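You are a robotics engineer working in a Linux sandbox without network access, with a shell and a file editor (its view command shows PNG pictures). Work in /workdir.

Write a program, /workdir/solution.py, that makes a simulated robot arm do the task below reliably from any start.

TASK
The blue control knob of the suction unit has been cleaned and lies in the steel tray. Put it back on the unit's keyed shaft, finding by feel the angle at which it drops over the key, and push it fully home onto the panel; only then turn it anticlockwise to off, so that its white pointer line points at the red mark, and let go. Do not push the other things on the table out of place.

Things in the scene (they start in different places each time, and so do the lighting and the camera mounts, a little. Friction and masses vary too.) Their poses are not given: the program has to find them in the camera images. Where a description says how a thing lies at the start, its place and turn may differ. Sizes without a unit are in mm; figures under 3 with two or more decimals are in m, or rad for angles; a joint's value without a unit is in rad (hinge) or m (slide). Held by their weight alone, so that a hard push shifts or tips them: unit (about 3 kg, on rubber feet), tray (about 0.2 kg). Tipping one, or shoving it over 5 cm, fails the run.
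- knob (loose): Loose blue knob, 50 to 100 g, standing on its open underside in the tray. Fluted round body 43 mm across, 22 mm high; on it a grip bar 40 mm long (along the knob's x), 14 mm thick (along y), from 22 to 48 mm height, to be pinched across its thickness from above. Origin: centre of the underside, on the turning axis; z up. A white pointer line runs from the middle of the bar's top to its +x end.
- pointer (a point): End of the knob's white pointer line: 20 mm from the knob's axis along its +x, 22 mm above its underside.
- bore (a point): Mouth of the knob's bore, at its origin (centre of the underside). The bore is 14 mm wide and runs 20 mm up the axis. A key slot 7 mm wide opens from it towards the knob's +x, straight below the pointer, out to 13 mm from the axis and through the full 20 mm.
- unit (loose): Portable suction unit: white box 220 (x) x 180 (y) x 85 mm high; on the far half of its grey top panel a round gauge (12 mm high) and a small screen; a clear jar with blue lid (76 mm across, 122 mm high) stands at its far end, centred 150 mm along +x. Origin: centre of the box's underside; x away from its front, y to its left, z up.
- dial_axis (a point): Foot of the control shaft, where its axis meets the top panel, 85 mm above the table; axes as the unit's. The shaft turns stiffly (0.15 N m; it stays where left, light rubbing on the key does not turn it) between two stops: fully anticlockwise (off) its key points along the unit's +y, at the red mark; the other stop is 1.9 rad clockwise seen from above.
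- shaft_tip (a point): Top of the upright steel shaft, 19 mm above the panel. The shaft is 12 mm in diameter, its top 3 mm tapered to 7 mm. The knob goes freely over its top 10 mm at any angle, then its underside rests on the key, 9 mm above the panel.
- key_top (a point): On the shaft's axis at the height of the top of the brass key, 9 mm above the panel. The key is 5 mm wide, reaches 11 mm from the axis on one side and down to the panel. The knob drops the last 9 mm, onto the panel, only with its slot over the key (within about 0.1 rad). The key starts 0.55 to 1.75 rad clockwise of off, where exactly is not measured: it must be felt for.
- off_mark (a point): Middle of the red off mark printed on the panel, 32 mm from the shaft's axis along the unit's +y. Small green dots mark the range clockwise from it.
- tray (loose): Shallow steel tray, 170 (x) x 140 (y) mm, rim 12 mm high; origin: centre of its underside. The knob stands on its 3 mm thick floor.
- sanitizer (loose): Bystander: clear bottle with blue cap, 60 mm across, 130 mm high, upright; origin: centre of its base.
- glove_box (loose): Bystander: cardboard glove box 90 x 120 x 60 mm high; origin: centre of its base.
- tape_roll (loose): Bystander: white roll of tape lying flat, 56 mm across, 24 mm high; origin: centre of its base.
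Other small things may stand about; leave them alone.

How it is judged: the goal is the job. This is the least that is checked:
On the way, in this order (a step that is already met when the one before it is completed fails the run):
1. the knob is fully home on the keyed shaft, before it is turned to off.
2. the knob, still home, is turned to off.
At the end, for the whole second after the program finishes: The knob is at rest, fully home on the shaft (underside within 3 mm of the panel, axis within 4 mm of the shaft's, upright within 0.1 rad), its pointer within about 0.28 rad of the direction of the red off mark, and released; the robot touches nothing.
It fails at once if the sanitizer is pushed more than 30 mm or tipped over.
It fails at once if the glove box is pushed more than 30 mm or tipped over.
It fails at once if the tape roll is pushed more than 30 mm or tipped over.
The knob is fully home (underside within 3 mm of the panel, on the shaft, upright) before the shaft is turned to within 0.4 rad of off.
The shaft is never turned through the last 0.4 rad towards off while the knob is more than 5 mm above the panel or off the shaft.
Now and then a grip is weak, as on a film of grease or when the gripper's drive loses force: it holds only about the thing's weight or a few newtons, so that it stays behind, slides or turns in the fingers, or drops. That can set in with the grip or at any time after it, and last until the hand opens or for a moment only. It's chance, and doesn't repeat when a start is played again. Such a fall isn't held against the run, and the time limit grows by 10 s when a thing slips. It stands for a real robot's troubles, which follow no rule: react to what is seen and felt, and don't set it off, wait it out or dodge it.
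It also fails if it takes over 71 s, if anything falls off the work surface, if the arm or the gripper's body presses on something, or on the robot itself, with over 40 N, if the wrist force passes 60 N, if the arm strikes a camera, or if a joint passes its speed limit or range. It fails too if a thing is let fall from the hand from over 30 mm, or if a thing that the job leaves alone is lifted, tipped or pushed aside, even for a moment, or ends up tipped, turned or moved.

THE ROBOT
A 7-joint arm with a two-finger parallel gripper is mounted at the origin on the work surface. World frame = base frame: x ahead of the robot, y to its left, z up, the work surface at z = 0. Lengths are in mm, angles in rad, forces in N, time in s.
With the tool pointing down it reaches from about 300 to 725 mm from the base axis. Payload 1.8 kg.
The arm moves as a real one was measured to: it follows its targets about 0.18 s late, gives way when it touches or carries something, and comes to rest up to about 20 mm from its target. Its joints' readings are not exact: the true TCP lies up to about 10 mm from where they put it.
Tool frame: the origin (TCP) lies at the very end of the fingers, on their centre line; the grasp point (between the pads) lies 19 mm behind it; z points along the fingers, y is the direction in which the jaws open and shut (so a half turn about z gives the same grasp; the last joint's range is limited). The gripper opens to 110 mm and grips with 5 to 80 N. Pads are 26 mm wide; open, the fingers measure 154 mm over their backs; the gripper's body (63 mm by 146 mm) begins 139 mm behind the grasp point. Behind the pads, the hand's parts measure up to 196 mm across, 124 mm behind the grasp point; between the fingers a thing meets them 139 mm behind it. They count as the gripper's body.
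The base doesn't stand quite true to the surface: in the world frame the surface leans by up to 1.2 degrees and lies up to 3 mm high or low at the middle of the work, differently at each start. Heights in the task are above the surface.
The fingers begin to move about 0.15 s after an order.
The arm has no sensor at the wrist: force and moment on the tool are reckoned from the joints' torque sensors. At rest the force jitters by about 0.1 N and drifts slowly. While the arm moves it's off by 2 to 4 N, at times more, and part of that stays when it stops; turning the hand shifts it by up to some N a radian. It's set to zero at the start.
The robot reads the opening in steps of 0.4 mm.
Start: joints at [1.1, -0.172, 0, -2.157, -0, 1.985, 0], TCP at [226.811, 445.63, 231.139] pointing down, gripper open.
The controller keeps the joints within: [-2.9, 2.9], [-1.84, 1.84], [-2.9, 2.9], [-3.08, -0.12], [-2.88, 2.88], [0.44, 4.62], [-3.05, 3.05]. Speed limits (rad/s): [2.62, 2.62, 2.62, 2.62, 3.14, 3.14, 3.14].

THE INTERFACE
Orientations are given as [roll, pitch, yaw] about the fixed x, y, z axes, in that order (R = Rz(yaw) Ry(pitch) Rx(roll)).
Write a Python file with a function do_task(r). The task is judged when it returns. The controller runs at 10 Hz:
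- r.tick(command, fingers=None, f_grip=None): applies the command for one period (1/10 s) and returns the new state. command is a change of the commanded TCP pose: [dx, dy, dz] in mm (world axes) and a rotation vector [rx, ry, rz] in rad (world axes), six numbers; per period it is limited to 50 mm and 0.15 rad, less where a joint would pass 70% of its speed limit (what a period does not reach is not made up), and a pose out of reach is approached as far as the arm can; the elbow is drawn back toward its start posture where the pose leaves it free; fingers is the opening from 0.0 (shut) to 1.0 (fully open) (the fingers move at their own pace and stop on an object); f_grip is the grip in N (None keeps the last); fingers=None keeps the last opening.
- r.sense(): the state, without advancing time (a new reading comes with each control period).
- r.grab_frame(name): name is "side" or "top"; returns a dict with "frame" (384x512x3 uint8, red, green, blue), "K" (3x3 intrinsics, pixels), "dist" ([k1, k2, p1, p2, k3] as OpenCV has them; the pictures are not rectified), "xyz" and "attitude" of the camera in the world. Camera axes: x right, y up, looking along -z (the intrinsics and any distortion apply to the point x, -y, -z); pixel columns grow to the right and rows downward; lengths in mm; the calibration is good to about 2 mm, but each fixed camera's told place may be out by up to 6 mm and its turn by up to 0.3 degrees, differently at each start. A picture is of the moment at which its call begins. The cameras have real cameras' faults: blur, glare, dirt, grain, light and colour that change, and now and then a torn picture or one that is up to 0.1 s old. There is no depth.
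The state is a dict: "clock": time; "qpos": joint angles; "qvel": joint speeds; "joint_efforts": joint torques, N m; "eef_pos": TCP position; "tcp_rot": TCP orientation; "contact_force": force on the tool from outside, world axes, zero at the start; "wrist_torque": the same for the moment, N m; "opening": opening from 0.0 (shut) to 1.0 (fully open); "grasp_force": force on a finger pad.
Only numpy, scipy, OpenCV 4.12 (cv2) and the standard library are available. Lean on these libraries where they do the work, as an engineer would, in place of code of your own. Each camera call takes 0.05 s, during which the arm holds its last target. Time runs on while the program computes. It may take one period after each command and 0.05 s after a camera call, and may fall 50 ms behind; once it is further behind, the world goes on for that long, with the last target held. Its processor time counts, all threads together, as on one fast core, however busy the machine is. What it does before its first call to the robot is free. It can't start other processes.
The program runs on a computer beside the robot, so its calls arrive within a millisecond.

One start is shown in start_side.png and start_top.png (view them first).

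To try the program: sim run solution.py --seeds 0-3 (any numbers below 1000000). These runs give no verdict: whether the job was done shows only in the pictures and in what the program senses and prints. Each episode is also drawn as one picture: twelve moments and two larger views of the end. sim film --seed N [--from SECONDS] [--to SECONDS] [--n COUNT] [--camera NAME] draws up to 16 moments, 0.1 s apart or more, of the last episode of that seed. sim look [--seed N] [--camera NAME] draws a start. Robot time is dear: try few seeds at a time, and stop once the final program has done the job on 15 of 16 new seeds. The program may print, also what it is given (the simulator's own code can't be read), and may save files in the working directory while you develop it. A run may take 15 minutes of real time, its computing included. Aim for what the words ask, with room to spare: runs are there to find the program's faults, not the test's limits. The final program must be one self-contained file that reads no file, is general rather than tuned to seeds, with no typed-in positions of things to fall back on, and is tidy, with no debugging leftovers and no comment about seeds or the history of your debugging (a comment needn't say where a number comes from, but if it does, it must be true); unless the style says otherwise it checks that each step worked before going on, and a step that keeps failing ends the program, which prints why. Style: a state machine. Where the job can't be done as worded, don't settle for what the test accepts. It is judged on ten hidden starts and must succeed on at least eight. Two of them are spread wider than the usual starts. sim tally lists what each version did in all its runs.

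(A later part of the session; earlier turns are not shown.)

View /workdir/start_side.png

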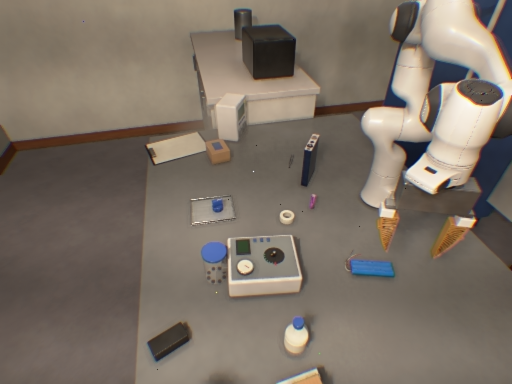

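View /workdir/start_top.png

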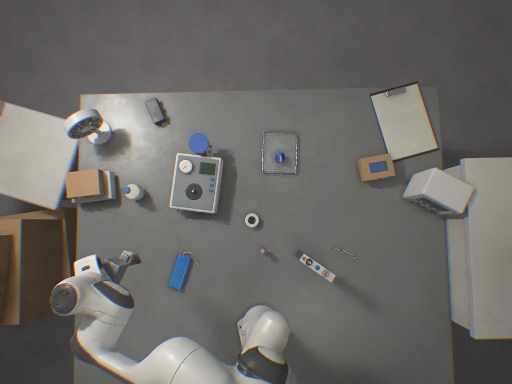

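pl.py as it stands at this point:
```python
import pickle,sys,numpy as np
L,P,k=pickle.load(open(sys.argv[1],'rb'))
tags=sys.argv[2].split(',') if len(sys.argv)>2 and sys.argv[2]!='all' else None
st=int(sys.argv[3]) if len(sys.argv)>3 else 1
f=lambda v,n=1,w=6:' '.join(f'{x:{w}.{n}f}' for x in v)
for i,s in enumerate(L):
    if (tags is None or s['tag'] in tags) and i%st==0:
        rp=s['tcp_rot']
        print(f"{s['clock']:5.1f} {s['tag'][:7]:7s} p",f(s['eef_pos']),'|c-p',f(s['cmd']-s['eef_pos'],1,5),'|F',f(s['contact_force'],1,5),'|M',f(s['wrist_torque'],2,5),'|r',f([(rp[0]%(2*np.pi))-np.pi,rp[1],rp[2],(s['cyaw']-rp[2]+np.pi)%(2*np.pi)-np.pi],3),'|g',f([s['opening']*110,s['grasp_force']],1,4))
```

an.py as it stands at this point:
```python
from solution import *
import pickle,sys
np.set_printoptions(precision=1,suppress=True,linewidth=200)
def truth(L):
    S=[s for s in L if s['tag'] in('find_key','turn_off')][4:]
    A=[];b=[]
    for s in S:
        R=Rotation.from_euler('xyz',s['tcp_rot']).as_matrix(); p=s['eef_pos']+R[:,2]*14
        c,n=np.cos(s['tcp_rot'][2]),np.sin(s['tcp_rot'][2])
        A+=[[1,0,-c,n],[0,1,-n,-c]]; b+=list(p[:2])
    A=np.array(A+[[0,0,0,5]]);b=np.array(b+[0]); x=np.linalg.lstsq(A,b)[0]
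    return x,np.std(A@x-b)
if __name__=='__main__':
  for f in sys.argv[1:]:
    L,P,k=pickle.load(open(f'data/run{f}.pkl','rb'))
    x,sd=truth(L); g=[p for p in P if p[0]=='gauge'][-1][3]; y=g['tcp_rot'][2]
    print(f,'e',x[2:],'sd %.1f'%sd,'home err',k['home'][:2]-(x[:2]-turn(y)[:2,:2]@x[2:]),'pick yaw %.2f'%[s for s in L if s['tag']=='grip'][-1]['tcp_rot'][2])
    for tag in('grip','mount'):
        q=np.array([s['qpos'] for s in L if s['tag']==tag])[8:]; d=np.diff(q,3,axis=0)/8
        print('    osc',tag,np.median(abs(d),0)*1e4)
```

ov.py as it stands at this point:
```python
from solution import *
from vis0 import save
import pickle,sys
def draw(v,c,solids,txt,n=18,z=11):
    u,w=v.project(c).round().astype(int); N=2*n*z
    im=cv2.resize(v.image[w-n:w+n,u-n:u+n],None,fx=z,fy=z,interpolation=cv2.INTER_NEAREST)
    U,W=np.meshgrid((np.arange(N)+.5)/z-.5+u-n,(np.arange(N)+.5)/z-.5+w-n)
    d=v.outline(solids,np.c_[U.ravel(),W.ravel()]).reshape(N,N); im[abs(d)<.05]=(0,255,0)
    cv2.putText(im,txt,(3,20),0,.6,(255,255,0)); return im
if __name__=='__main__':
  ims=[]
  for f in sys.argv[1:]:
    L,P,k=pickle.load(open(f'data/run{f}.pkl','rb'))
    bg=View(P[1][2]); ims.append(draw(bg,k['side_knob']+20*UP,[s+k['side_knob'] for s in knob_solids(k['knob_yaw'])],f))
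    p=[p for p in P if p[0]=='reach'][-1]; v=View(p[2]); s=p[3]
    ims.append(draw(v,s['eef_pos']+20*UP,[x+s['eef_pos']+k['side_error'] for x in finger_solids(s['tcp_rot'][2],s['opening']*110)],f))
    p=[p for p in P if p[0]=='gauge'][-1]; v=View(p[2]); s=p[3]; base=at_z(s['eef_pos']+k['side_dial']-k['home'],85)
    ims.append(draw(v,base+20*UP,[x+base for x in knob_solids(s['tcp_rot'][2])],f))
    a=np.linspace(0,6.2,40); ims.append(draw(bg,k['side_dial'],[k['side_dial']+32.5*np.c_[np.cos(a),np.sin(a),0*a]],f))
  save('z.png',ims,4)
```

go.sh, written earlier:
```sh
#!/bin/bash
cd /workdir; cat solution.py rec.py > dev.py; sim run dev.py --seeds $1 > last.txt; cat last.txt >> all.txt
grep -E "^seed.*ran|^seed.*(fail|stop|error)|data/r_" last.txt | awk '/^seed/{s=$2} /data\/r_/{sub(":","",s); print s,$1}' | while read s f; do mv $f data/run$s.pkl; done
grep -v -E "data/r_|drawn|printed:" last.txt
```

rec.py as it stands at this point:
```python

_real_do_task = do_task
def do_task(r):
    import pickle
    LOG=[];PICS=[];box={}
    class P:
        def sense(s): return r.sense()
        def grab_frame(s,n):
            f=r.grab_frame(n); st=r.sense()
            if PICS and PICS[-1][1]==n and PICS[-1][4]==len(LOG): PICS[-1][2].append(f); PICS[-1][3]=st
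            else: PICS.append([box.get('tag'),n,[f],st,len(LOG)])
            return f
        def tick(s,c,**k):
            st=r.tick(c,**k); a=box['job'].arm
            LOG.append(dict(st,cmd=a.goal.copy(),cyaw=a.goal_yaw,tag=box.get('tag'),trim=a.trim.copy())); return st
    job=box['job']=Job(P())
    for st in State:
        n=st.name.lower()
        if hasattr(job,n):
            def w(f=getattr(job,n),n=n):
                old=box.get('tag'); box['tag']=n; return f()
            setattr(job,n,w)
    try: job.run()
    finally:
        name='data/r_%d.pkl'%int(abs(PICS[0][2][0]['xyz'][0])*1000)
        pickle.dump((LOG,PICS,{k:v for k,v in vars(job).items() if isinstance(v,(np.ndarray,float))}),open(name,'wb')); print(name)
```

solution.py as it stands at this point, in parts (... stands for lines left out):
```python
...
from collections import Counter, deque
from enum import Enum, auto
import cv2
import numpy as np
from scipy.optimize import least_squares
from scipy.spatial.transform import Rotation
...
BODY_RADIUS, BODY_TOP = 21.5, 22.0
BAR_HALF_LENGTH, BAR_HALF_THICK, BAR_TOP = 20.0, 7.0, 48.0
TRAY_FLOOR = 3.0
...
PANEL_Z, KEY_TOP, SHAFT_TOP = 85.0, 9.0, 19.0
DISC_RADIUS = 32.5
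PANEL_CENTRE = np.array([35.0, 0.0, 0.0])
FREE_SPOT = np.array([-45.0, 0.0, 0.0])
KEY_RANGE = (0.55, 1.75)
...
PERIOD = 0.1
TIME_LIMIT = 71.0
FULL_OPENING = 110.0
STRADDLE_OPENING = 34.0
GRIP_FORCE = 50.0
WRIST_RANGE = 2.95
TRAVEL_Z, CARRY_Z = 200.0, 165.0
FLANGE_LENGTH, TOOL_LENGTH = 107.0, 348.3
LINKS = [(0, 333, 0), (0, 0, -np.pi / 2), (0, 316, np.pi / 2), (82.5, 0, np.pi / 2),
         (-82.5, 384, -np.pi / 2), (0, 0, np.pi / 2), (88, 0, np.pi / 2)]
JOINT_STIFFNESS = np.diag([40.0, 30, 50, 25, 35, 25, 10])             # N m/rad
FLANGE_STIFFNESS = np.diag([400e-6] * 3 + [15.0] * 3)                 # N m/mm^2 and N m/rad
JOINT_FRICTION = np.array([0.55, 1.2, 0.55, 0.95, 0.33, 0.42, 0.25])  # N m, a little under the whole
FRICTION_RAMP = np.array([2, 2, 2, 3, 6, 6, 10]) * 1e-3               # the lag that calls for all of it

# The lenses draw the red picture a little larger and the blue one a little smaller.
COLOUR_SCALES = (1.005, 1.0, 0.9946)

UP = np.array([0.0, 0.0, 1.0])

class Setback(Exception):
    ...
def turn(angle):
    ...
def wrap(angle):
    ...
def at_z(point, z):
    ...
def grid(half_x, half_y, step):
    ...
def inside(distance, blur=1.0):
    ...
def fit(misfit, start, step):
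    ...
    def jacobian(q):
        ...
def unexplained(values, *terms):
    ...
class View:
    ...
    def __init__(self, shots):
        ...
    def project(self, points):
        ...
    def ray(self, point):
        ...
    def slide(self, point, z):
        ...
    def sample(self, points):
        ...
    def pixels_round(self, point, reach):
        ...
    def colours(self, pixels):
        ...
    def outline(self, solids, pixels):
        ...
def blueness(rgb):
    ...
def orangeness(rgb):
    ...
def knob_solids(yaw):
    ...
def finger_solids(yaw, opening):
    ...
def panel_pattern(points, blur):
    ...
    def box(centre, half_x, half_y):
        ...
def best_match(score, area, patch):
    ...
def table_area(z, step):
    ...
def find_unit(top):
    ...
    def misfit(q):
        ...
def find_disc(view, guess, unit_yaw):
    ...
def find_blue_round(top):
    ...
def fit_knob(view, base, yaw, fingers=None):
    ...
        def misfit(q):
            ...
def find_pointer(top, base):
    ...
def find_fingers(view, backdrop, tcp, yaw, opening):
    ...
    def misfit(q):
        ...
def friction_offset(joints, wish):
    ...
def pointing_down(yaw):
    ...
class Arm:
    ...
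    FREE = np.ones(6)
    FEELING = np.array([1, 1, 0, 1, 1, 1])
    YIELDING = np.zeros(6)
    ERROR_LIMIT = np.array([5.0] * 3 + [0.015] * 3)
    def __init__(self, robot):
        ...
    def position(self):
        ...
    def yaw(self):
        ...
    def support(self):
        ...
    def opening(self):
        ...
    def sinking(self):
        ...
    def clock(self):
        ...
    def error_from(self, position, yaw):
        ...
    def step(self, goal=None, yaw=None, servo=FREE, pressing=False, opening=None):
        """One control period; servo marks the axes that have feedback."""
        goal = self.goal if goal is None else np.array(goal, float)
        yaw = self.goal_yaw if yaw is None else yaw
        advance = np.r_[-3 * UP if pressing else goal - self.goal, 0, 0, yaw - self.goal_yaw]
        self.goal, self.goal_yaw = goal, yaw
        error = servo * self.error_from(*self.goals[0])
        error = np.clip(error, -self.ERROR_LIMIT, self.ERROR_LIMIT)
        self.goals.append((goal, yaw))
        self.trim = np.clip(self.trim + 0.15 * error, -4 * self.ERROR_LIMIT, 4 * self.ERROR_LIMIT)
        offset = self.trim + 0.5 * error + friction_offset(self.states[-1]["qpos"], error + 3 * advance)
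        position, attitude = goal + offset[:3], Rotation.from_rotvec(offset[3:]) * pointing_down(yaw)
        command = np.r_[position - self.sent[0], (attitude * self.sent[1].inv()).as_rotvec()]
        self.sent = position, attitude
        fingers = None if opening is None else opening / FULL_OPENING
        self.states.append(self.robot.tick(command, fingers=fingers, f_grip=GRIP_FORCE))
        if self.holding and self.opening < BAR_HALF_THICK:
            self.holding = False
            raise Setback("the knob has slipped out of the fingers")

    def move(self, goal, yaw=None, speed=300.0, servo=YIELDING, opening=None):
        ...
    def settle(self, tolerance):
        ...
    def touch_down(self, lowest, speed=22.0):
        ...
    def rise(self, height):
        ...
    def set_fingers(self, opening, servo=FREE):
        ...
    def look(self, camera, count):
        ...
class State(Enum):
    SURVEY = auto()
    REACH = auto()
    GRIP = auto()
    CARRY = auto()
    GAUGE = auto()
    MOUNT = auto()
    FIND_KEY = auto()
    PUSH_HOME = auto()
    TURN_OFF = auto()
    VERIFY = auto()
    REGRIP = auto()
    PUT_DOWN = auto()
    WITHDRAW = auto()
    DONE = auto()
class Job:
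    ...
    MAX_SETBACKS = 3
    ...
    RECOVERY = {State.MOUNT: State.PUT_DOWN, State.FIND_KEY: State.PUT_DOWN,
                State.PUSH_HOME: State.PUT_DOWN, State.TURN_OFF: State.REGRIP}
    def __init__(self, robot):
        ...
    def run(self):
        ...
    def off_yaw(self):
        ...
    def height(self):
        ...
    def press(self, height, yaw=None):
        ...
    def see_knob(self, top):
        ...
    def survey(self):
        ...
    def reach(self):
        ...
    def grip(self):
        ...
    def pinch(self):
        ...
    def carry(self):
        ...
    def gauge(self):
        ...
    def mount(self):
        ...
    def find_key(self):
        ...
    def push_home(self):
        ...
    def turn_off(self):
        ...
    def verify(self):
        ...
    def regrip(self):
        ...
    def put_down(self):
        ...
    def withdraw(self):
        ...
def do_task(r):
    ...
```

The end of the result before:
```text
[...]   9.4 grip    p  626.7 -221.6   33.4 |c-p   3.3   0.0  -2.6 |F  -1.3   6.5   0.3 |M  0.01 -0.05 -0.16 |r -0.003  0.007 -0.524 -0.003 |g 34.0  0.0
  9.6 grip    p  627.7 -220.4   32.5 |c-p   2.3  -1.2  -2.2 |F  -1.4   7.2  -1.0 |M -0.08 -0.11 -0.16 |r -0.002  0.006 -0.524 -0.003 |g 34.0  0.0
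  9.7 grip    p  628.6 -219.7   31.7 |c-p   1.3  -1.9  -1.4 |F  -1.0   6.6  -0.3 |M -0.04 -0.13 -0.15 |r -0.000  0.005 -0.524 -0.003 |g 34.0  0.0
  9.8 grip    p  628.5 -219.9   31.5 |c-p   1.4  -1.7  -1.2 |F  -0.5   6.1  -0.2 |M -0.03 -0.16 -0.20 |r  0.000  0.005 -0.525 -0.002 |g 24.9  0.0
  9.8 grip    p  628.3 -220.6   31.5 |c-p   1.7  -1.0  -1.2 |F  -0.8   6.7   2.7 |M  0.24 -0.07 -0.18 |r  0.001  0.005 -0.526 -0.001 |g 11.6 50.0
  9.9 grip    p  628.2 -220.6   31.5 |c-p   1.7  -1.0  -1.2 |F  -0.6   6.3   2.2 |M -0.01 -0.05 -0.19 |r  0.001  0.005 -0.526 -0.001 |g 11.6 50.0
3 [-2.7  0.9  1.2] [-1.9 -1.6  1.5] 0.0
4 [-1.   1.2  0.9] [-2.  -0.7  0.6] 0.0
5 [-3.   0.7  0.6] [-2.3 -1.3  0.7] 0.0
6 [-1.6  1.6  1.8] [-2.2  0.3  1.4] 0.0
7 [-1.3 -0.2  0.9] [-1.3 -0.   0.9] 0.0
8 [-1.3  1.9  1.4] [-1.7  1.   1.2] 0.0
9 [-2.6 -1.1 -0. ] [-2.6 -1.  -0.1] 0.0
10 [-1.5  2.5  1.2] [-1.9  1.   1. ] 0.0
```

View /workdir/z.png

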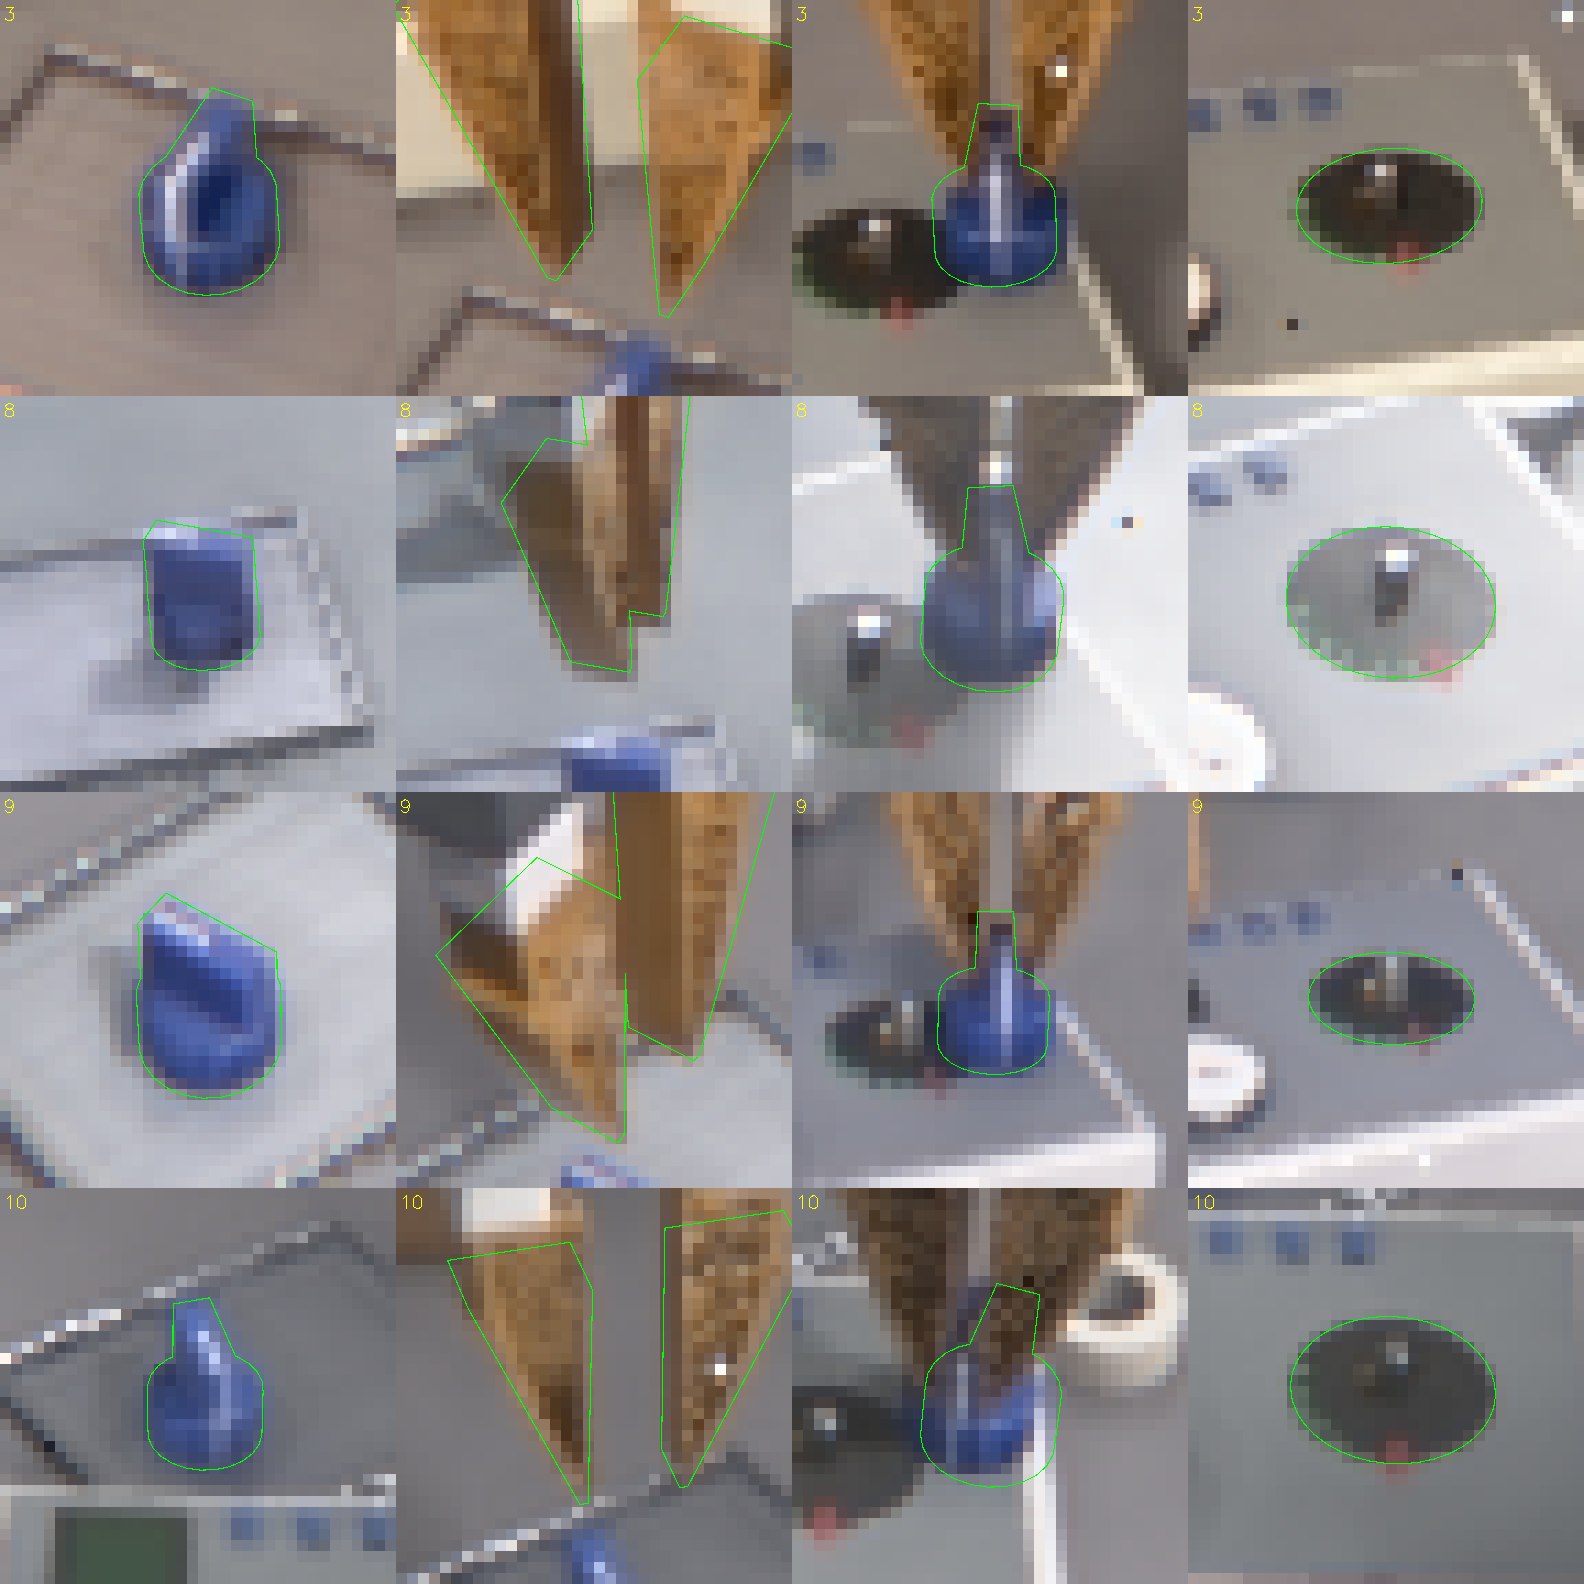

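```bash
cd /workdir; python3 pl.py data/run3.pkl grip | cut -c1-170 | tail -28 | head -10; sed -e 's/self.trim + 0.15 \* error/self.trim + GI * error/; s/self.trim + 0.5 \* error/self.trim + GP * error/' solution.py > e4.py; cat >> e4.py <<'E'
GI,GP=.15,.5
def do_task(r):
    global GI,GP,JOINT_FRICTION,FRICTION_RAMP
    np.set_printoptions(precision=1,suppress=True,linewidth=200)
    a=Arm(r); c=np.array([630,-220,170.]); a.move(c+[-60,100,80],0)
    def tr(name,n,d,**k):
        E=[]
        for i in range(n): a.step(a.goal+d,**k); E.append(a.error_from(a.goal,a.goal_yaw))
        E=np.array(E); print('  ',name,'x',E[1::2,0],'y',E[1::2,1],'z',E[-1,2].round(1),'tilt',abs(E[-1,3:]).max().round(3))
    for GI,GP,fr,rr in ((.15,.25,[.45,1.2,.45,.95,.3,.45,.25],[6,3,6,4,12,8,10]),(.2,0,[.45,1.2,.45,.95,.3,.55,.25],[5,3,5,4,12,6,10]),(.15,.4,[.45,1.2,.45,.95,.3,.6,.25],[12,5,12,6,20,10,10])):
        JOINT_FRICTION=np.array(fr); FRICTION_RAMP=np.array(rr)*1e-3; print(GI,GP,fr,rr)
        a.trim*=0; a.move(c+[-60,100,80],0);a.move(c+[0,0,80]); a.move(c,speed=200); tr('arr',8,0)
        a.move(c+[5,-5,-30],speed=100); tr('set',4,0); tr('down',14,-2.5*UP,servo=a.FEELING)
        a.rise(a.position[2]+16); a.move(a.goal+[0,4,0],speed=40,servo=a.FREE); tr('fin',8,-1.8*UP,servo=a.FREE); tr('hold',4,0,servo=a.YIELDING)
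E
sim run e4.py --seeds 8-9
```

```text
  6.3 grip    p  623.7  121.2   41.3 |c-p  -0.0   0.1  -5.1 |F   0.9  -0.9   0.2 |M -0.10 -0.07 -0.06 |r  0.003 -0.003  0.938 -0.002 |g 34.0  0.0
  6.4 grip    p  624.1  118.6   38.6 |c-p  -0.4   2.7  -5.2 |F   0.1  -0.2  -0.6 |M -0.10 -0.00  0.00 |r  0.001 -0.000  0.938 -0.002 |g 34.0  0.0
  6.5 grip    p  624.1  118.4   35.8 |c-p  -0.4   2.9  -5.2 |F  -0.0  -0.9  -0.2 |M -0.12  0.01  0.00 |r -0.000  0.001  0.938 -0.003 |g 34.0  0.0
  6.6 grip    p  623.6  121.1   33.0 |c-p   0.1   0.2  -5.2 |F   0.3  -0.2   0.3 |M -0.04 -0.03 -0.03 |r  0.001 -0.000  0.939 -0.003 |g 34.0  0.0
  6.7 grip    p  623.0  124.5   30.1 |c-p   0.7  -3.2  -5.1 |F  -0.8  -0.8   1.8 |M -0.28 -0.01 -0.00 |r  0.002 -0.002  0.940 -0.004 |g 34.0  1.1
  6.8 grip    p  623.7  124.9   29.5 |c-p   0.0  -3.6  -7.3 |F  -2.1  -0.2   5.5 |M -0.02  0.53 -0.00 |r  0.001 -0.004  0.940 -0.004 |g 34.0  2.6
  6.9 grip    p  624.3  124.0   29.6 |c-p  -0.6  -2.7 -10.2 |F  -1.8   0.8   4.3 |M  0.31  0.42  0.03 |r  0.001 -0.005  0.938 -0.002 |g 34.0  2.6
  7.0 grip    p  625.1  122.8   29.6 |c-p  -1.4  -1.5  -3.0 |F  -1.6   0.1   4.2 |M  0.27  0.33  0.02 |r  0.001 -0.007  0.935  0.001 |g 34.0  2.5
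  7.1 grip    p  625.2  122.7   29.5 |c-p  -1.6  -1.4   0.3 |F  -1.7  -1.0   4.4 |M -0.04  0.33 -0.00 |r  0.002 -0.009  0.934  0.001 |g 34.0  2.5
  7.2 grip    p  625.7  122.5   30.4 |c-p  -2.0  -1.2   5.9 |F  -1.0  -0.7  -0.1 |M -0.07  0.20 -0.02 |r -0.001 -0.008  0.937 -0.002 |g 34.0  0.4
seed 8: ran (25.5 s)
  peaks (forces smoothed over 0.04 s; joint_speed as a share of its limit): {'wrist_N': 2.28, 'joint_speed': 0.3}
  printed:
    0.15 0.25 [0.45, 1.2, 0.45, 0.95, 0.3, 0.45, 0.25] [6, 3, 6, 4, 12, 8, 10]
       arr x [0.9 0.5 0.  0. ] y [-1.1  0.2 -0.5 -1.2] z -1.2 tilt 0.007
       set x [2.  0.3] y [-0.7 -0.6] z 1.1 tilt 0.004
       down x [-0.8 -0.1  0.4 -0.2 -0.1  0.3 -0. ] y [-1.1  0.6  0.4 -1.1 -0.2  0.7 -0.2] z -5.0 tilt 0.001
       fin x [-2.2 -1.4  2.2  3. ] y [ 1.2 -0.4 -0.3 -0.3] z -3.8 tilt 0.008
       hold x [2.3 2.3] y [-0.9 -0.9] z -1.6 tilt 0.007
    0.2 0 [0.45, 1.2, 0.45, 0.95, 0.3, 0.55, 0.25] [5, 3, 5, 4, 12, 6, 10]
       arr x [ 1.3  0.1 -0.2 -0.1] y [ 1.2 -0.1 -0.9 -1. ] z -2.2 tilt 0.004
       set x [1.2 0. ] y [-3.1 -1.5] z 0.4 tilt 0.002
       down x [-0.6 -0.5 -0.3 -0.3 -0.2 -0.   0.1] y [-0.6 -0.4 -0.4 -0.2  0.   0.1  0.2] z -5.8 tilt 0.001
       fin x [-2.  -1.   2.5  3.7] y [ 1.4  0.4 -0.5 -0.9] z -3.7 tilt 0.01
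       hold x [3.5 3.5] y [-0.8 -0.8] z -1.2 tilt 0.01
    0.15 0.4 [0.45, 1.2, 0.45, 0.95, 0.3, 0.6, 0.25] [12, 5, 12, 6, 20, 10, 10]
       arr x [ 1.3  0.3 -1.  -0.8] y [ 1.2 -0.6 -0.5 -0.6] z -1.8 tilt 0.005
       set x [ 0.5 -0.3] y [-3.7 -1.4] z 1.2 tilt 0.003
       down x [-0.5 -0.5 -0.  -0.1 -0.2 -0.1  0. ] y [-0.8 -0.8 -0.8 -0.5 -0.4 -0.3 -0.2] z -4.5 tilt 0.001
       fin x [-0.4  0.8  2.2  1.7] y [2.7 1.8 0.6 0.5] z -3.6 tilt 0.004
       hold x [1.5 1.5] y [0.5 0.5] z -1.7 tilt 0.005
seed 9: ran (25.5 s)
  peaks (forces smoothed over 0.04 s; joint_speed as a share of its limit): {'wrist_N': 2.28, 'joint_speed': 0.3}
  printed:
    0.15 0.25 [0.45, 1.2, 0.45, 0.95, 0.3, 0.45, 0.25] [6, 3, 6, 4, 12, 8, 10]
       arr x [0.9 0.5 0.  0. ] y [-1.1  0.2 -0.6 -1.2] z -1.2 tilt 0.007
       set x [2.  0.3] y [-0.7 -0.6] z 1.1 tilt 0.004
       down x [-0.8 -0.1  0.4 -0.2 -0.1  0.3 -0. ] y [-1.1  0.6  0.4 -1.1 -0.2  0.7 -0.2] z -5.0 tilt 0.001
       fin x [-2.2 -1.4  2.2  3. ] y [ 1.2 -0.4 -0.3 -0.3] z -3.8 tilt 0.008
       hold x [2.3 2.3] y [-0.9 -0.9] z -1.6 tilt 0.007
    0.2 0 [0.45, 1.2, 0.45, 0.95, 0.3, 0.55, 0.25] [5, 3, 5, 4, 12, 6, 10]
       arr x [ 1.3  0.1 -0.2 -0.1] y [ 1.2 -0.1 -0.9 -1. ] z -2.2 tilt 0.004
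       set x [1.2 0. ] y [-3.1 -1.5] z 0.4 tilt 0.002
       down x [-0.6 -0.5 -0.3 -0.3 -0.2 -0.   0.1] y [-0.6 -0.4 -0.4 -0.2  0.   0.1  0.2] z -5.8 tilt 0.001
       fin x [-2.  -1.   2.5  3.7] y [ 1.4  0.4 -0.5 -0.9] z -3.7 tilt 0.01
       hold x [3.4 3.5] y [-0.8 -0.8] z -1.2 tilt 0.01
    0.15 0.4 [0.45, 1.2, 0.45, 0.95, 0.3, 0.6, 0.25] [12, 5, 12, 6, 20, 10, 10]
       arr x [ 1.3  0.3 -1.  -0.8] y [ 1.2 -0.6 -0.5 -0.6] z -1.8 tilt 0.005
       set x [ 0.5 -0.3] y [-3.7 -1.4] z 1.2 tilt 0.003
       down x [-0.5 -0.5 -0.  -0.1 -0.2 -0.1  0. ] y [-0.8 -0.8 -0.8 -0.5 -0.4 -0.3 -0.2] z -4.5 tilt 0.001
       fin x [-0.4  0.8  2.2  1.7] y [2.7 1.8 0.6 0.5] z -3.6 tilt 0.004
       hold x [1.5 1.5] y [0.5 0.5] z -1.7 tilt 0.005
seed 8 drawn, picture: /workdir/pics/film_36_8.png
seed 9 drawn, picture: /workdir/pics/film_36_9.png
2 run
```

```bash
cd /workdir; python3 - <<'E'
s=open('solution.py').read()
s=s.replace('[0.55, 1.2, 0.55, 0.95, 0.33, 0.42, 0.25])  #','[0.45, 1.2, 0.45, 0.95, 0.3, 0.68, 0.25])   #').replace('[2, 2, 2, 3, 6, 6, 10]) * 1e-3               #','[12, 5, 12, 6, 20, 10, 10]) * 1e-3            #').replace('self.trim + 0.5 * error','self.trim + 0.4 * error')
open('solution.py','w').write(s)
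s=open('rec.py').read()
s=s.replace("old=box.get('tag'); box['tag']=n; return f()","box['tag']=n\n                if n=='mount': job.home0=job.home.copy()\n                return f()")
open('rec.py','w').write(s)
for f in('an.py','ov.py'):
    s=open(f).read().replace("k['home']","k['home0']"); open(f,'w').write(s)
E
./go.sh 11-18 | grep -v -E "dial|side knob|opening|short of|REACH$|GRIP$|GAUGE$|CARRY$|TURN_OFF$|peaks"; python3 an.py 11 12 13 14 15 16 17 18| grep -v osc
```

```text
seed 11: ran (31.34 s, 0.54 s of it while the program computed)
      0.0 s  SURVEY
             knob [ 499.5 -275.4    3. ] yaw -3.12 fit 0.88 pointer 41
             side error [ 0.6  0.6 -1. ] fit 0.72
             touched 27.9, expected 25.0
             base [488.1 136.9  85. ] fit 0.93 home [534.2 122.5 103.6]
     18.6 s  MOUNT
             height 11.1
     22.1 s  FIND_KEY
             height 9.9 xy [ 0.7 -0.6  9.9]
     23.9 s  PUSH_HOME
             key 0.72
             height 1.7 xy [ 1.9 -3.   1.7]
     26.7 s  VERIFY
             knob [517.4 121.3  85. ] yaw 1.32 fit 0.86 pointer 45
             pointer error 0.03 at [-0.4  1.1  0. ]
    The knob is home and turned to off.
seed 12: ran (29.02 s, 0.42 s of it while the program computed)
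      0.0 s  SURVEY
             knob [547.  304.3   3. ] yaw -1.25 fit 0.91 pointer 77
             side error [-5.   3.7 -1.7] fit 0.87
             touched 28.0, expected 25.0
             base [ 431.2 -172.4   85. ] fit 0.91 home [ 474.6 -185.1  110.2]
     15.3 s  MOUNT
             height 10.9
     18.6 s  FIND_KEY
             height 9.7 xy [ 0.9 -0.8  9.7]
     20.8 s  PUSH_HOME
             key 0.86
             height 1.6 xy [ 3.3 -1.5  1.6]
     23.9 s  VERIFY
             knob [ 469.3 -178.2   85. ] yaw 1.32 fit 0.93 pointer 76
             pointer error -0.05 at [-0.2 -1.4  0. ]
    The knob is home and turned to off.
seed 13: ran (29.38 s, 0.48 s of it while the program computed)
      0.0 s  SURVEY
             knob [676.2 100.3   3. ] yaw 2.24 fit 0.94 pointer 53
             side error [-9.5  2.7 -2. ] fit 0.95
             touched 28.1, expected 25.0
             base [ 451.9 -248.7   85. ] fit 0.95 home [ 500.8 -267.1  107.1]
     15.1 s  MOUNT
             height 10.4
     18.4 s  FIND_KEY
             height 9.3 xy [ 0.4 -0.2  9.3]
     20.8 s  PUSH_HOME
             key 0.95
             height 0.6 xy [ 3.1 -0.9  0.6]
     24.0 s  VERIFY
             knob [ 501.8 -259.1   85. ] yaw 1.34 fit 0.93 pointer 54
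             pointer error -0.08 at [ 0.8 -0.5  0. ]
    The knob is home and turned to off.
seed 14: ran (30.71 s, 0.51 s of it while the program computed)
      0.0 s  SURVEY
             knob [510.2 276.8   3. ] yaw -2.90 fit 0.90 pointer 46
             side error [-3.9  0.6  0.6] fit 0.90
             touched 26.6, expected 25.0
             base [ 504.6 -138.9   85. ] fit 0.92 home [ 545.6 -141.3  108.9]
     15.2 s  MOUNT
             height 10.7
     18.6 s  FIND_KEY
             height 10.0 xy [ 2.2 -0.7 10. ]
     21.9 s  PUSH_HOME
             key 1.27
             height 1.6 xy [ 5.8 -0.7  1.6]
     25.6 s  VERIFY
             knob [ 539.8 -133.1   85. ] yaw 1.71 fit 0.93 pointer 80
             pointer error -0.07 at [ 2.  -0.1  0. ]
    The knob is home and turned to off.
seed 15: ran (31.66 s, 0.86 s of it while the program computed)
      0.0 s  SURVEY
             knob [ 582.7 -138.7    3. ] yaw -0.83 fit 0.92 pointer 53
             side error [-7.1  5.6 -5.8] fit 0.86
             touched 24.4, expected 25.0
             base [578.2 146.2  85. ] fit 0.86 home [626.9 120.  106.4]
     15.5 s  MOUNT
             height 10.4
     18.9 s  FIND_KEY
             height 9.3 xy [ 1.7 -1.4  9.3]
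     22.8 s  PUSH_HOME
             key 1.45
             height -0.2 xy [ 2.3  0.5 -0.2]
     26.8 s  VERIFY
             knob [624.  127.4  85. ] yaw 1.34 fit 0.94 pointer 65
             pointer error 0.05 at [ 2.2 -0.2  0. ]
    The knob is home and turned to off.
seed 16: ran (31.64 s, 0.84 s of it while the program computed)
      0.0 s  SURVEY
             knob [514.  244.5   3. ] yaw 2.59 fit 0.92 pointer 52
             side error [ -7.7 -14.1  13.8] fit 0.83
             touched 55.1, expected 25.0
             touched 55.1, expected 29.1
      8.6 s  GRIP failed: the fingers keep landing on the bar
      8.6 s  WITHDRAW
     11.7 s  SURVEY
             knob [514.9 245.9   3. ] yaw 2.58 fit 0.93 pointer 58
             side error [ -7.1 -12.2  12.1] fit 0.82
             touched 55.1, expected 25.0
             touched 55.1, expected 29.1
     19.4 s  GRIP failed: the fingers keep landing on the bar
     19.4 s  WITHDRAW
     22.5 s  SURVEY
             knob [516.1 246.5   3. ] yaw 2.62 fit 0.93 pointer 61
             side error [ -8.1 -13.   13.1] fit 0.86
             touched 55.1, expected 25.0
             touched 55.1, expected 29.1
     30.3 s  GRIP failed: the fingers keep landing on the bar
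    Giving up: GRIP keeps failing (the fingers keep landing on the bar).
seed 17: ran (33.63 s, 0.73 s of it while the program computed)
      0.0 s  SURVEY
             knob [ 656.7 -241.2    3. ] yaw -2.17 fit 0.91 pointer 66
             side error [-4.5  2.6 -3.3] fit 0.94
             touched 27.4, expected 25.0
             base [555.1 100.2  85. ] fit 0.92 home [617.  108.3 111.3]
     17.2 s  MOUNT
             height 10.5
     20.6 s  FIND_KEY
             height 10.2 xy [ 0.6  0.1 10.2]
     24.7 s  PUSH_HOME
             key 1.52
             height 1.7 xy [ 0.6 -2.6  1.7]
     28.9 s  VERIFY
             knob [600.5 116.3  85. ] yaw 1.44 fit 0.94 pointer 62
             pointer error -0.05 at [0.3 0.7 0. ]
    The knob is home and turned to off.
seed 18: ran (33.87 s, 0.77 s of it while the program computed)
      0.0 s  SURVEY
             knob [630.8 216.1   3. ] yaw -2.76 fit 0.90 pointer 78
             side error [-7.1  6.9 -4.9] fit 0.85
             touched 33.2, expected 25.0
             base [ 519.9 -123.2   85. ] fit 0.92 home [ 566.6 -154.6  109.1]
     17.7 s  MOUNT
             height 10.6
     21.0 s  FIND_KEY
             height 10.2 xy [ 1.8 -1.  10.2]
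     24.7 s  PUSH_HOME
             key 1.38
             height 2.1 xy [ 3.6 -4.1  2.1]
     28.6 s  VERIFY
             knob [ 560.1 -148.2   85. ] yaw 1.30 fit 0.90 pointer 88
             pointer error -0.01 at [-0.1 -0.3  0. ]
    The knob is home and turned to off.
8 run
11 e [-1.   0.1] sd 0.6 home err [-1.9  1.9] pick yaw -3.12
12 e [-1.4  0.1] sd 0.8 home err [-2.7  0.4] pick yaw -1.25
13 e [-1.2  0.2] sd 0.9 home err [-2.5 -0.3] pick yaw 2.24
14 e [-3.2  0.2] sd 0.8 home err [-3.4 -1. ] pick yaw -2.89
15 e [2.6 0.5] sd 0.7 home err [-3.3  1.6] pick yaw -0.83
Traceback (most recent call last):
  File "/workdir/an.py", line 16, in <module>
    x,sd=truth(L); g=[p for p in P if p[0]=='gauge'][-1][3]; y=g['tcp_rot'][2]
                     ~~~~~~~~~~~~~~~~~~~~~~~~~~~~~~~^^^^
IndexError: list index out of range
```

```bash
cd /workdir; cat > ov2.py <<'E'
from ov import *
ims=[]
for f in sys.argv[1:]:
    L,P,k=pickle.load(open(f'data/run{f}.pkl','rb'))
    bg=View(P[1][2]); p=[p for p in P if p[0]=='reach'][0]; v=View(p[2]); s=p[3]
    e,q=find_fingers(v,bg,s['eef_pos'],s['tcp_rot'][2],s['opening']*110)
    S=[x+s['eef_pos']+e for x in finger_solids(s['tcp_rot'][2],s['opening']*110)]
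    ims+=[draw(v,s['eef_pos']+10*UP,S,f'{f} {q:.2f} {e.round()}',25,8)]
    if len(sys.argv)<8: ims+=[draw(bg,s['eef_pos']+10*UP,S,f,25,8)]
save('z.png',ims,4 if len(ims)<17 else 5)
E
python3 ov2.py 16 11 7 5
```

View /workdir/z.png

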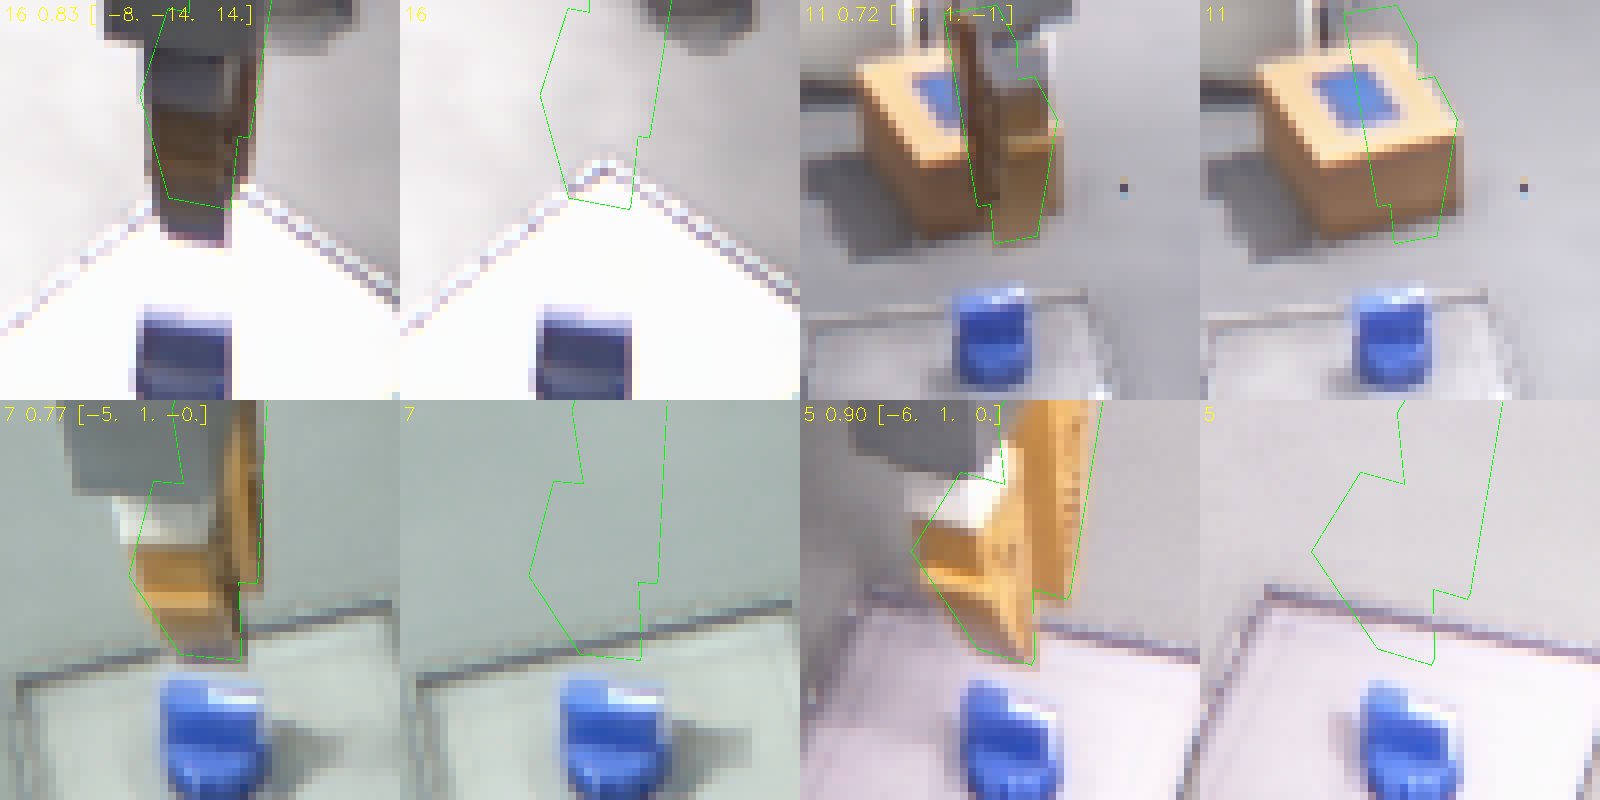

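```bash
cd /workdir; cat > mt.py <<'E'
from ov import *
from an import truth
import time
def match(view,backdrop,solids,anchor,axes,reach,search,top_z,hide=None,CW=2.5,SF=2.0,SG=4.0,BL=.7,BC=1.3,grow=0.):
    px=view.pixels_round(anchor+20*UP,reach); px=px[px[:,1]>view.project(anchor+top_z*UP)[1]]
    shape=(np.ptp(px[:,1])+1,-1)
    seen,behind=[v.colours(px).reshape(*shape,3) for v in(view,backdrop)]
    M=np.array([[1/3,1/3,1/3],[CW/2,0,-CW/2],[-CW/4,CW/2,-CW/4]],np.float32)
    def mean(v,w,s): 
        return cv2.GaussianBlur(v*w,(0,0),s)/(cv2.GaussianBlur(w,(0,0),s)[...,None]+1e-4)
    def misfit(q):
        d=view.outline([s+anchor+q@axes for s in solids],px).reshape(shape)[...,None].astype(np.float32)-grow
        use=1 if hide is None else 1-inside(view.outline([s+anchor+q@axes for s in hide],px).reshape(shape)[...,None].astype(np.float32)-1,.5)
        F=mean(seen,inside(d+1,.5)*use,SF); wo=inside(1-d,.5)*use
        B=behind*(mean(seen,wo,SG)+10)/(mean(behind,wo,SG)+10)
        c=inside(d,np.array([BL,BC,BC],np.float32))
        r=(seen@M.T-c*(F@M.T)-(1-c)*(B@M.T))*use
        return (r/(1+(r/25)**2)**.25).ravel()
    start=min(grid(search,search,4.).reshape(-1,3)[:,:2],key=lambda q:(misfit(q)**2).sum()) if search else np.zeros(2)
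    sol=fit(misfit,start,.5); return sol.x@axes,np.sqrt(np.mean(sol.fun**2))
if __name__=='__main__':
  ims=[]
  for f in range(19):
    L,P,k=pickle.load(open(f'data/run{f}.pkl','rb'))
    bg=View(P[1][2]); p=[p for p in P if p[0]=='reach'][0]; v=View(p[2]); s=p[3]; tcp=s['eef_pos']
    e0,q=find_fingers(v,bg,tcp,s['tcp_rot'][2],s['opening']*110)
    sight=v.ray(tcp); right=np.cross(sight,UP)/np.linalg.norm(sight[:2]); ax=np.array([right,np.cross(right,sight)])
    S=finger_solids(s['tcp_rot'][2],s['opening']*110); t=time.time()
    e,q=match(v,bg,S,tcp,ax,50,20,50); print(f,(ax@e0).round(1),(ax@e).round(1),round(q,1),round(time.time()-t,2))
    ims+=[draw(v,tcp+15*UP,[x+tcp+e for x in S],f'{f}',20,10)]
  save('z.png',ims,5)
E
python3 mt.py
```

View /workdir/z.png

```text
0 [ 8.4 -6.4] [ 8.4 -9.7] 5.1 0.13
1 [6.1 3.6] [6.  1.3] 7.8 0.13
2 [-0.7 -9.9] [ -0.6 -10.9] 5.5 0.12
3 [ 6.6 -5.5] [ 7.2 -5.7] 5.2 0.13
4 [ 6.2 -5.1] [ 5.7 -9.7] 6.5 0.12
5 [6.5 0.2] [ 6.6 -2.9] 7.1 0.12
6 [ 4.9 -4.4] [ 5.1 -8.4] 3.3 0.14
7 [ 5.2 -0. ] [ 6.  -3.5] 6.2 0.15
8 [8.  2.4] [ 7.6 -1.5] 4.1 0.11
9 [  6.5 -11.2] [  5.2 -10.7] 6.3 0.12
10 [  8.7 -13.7] [  8.4 -14.7] 6.1 0.12
11 [-0.4 -1.2] [-0.6 -3.7] 4.7 0.17
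12 [ 5.9 -2.9] [ 6.3 -3.4] 6.1 0.27
13 [ 9.6 -2.8] [10.  -2.8] 4.9 0.12
14 [3.9 1. ] [ 4.5 -0.9] 6.1 0.17
15 [ 7.8 -7.4] [ 11.8 -11.2] 2.0 0.1
16 [ 1.9 21.1] [1.6 7.1] 4.9 0.14
17 [ 4.6 -4.1] [ 4.8 -5.7] 5.2 0.11
18 [ 7.8 -7.8] [ 7.2 -9.9] 6.1 0.17
```

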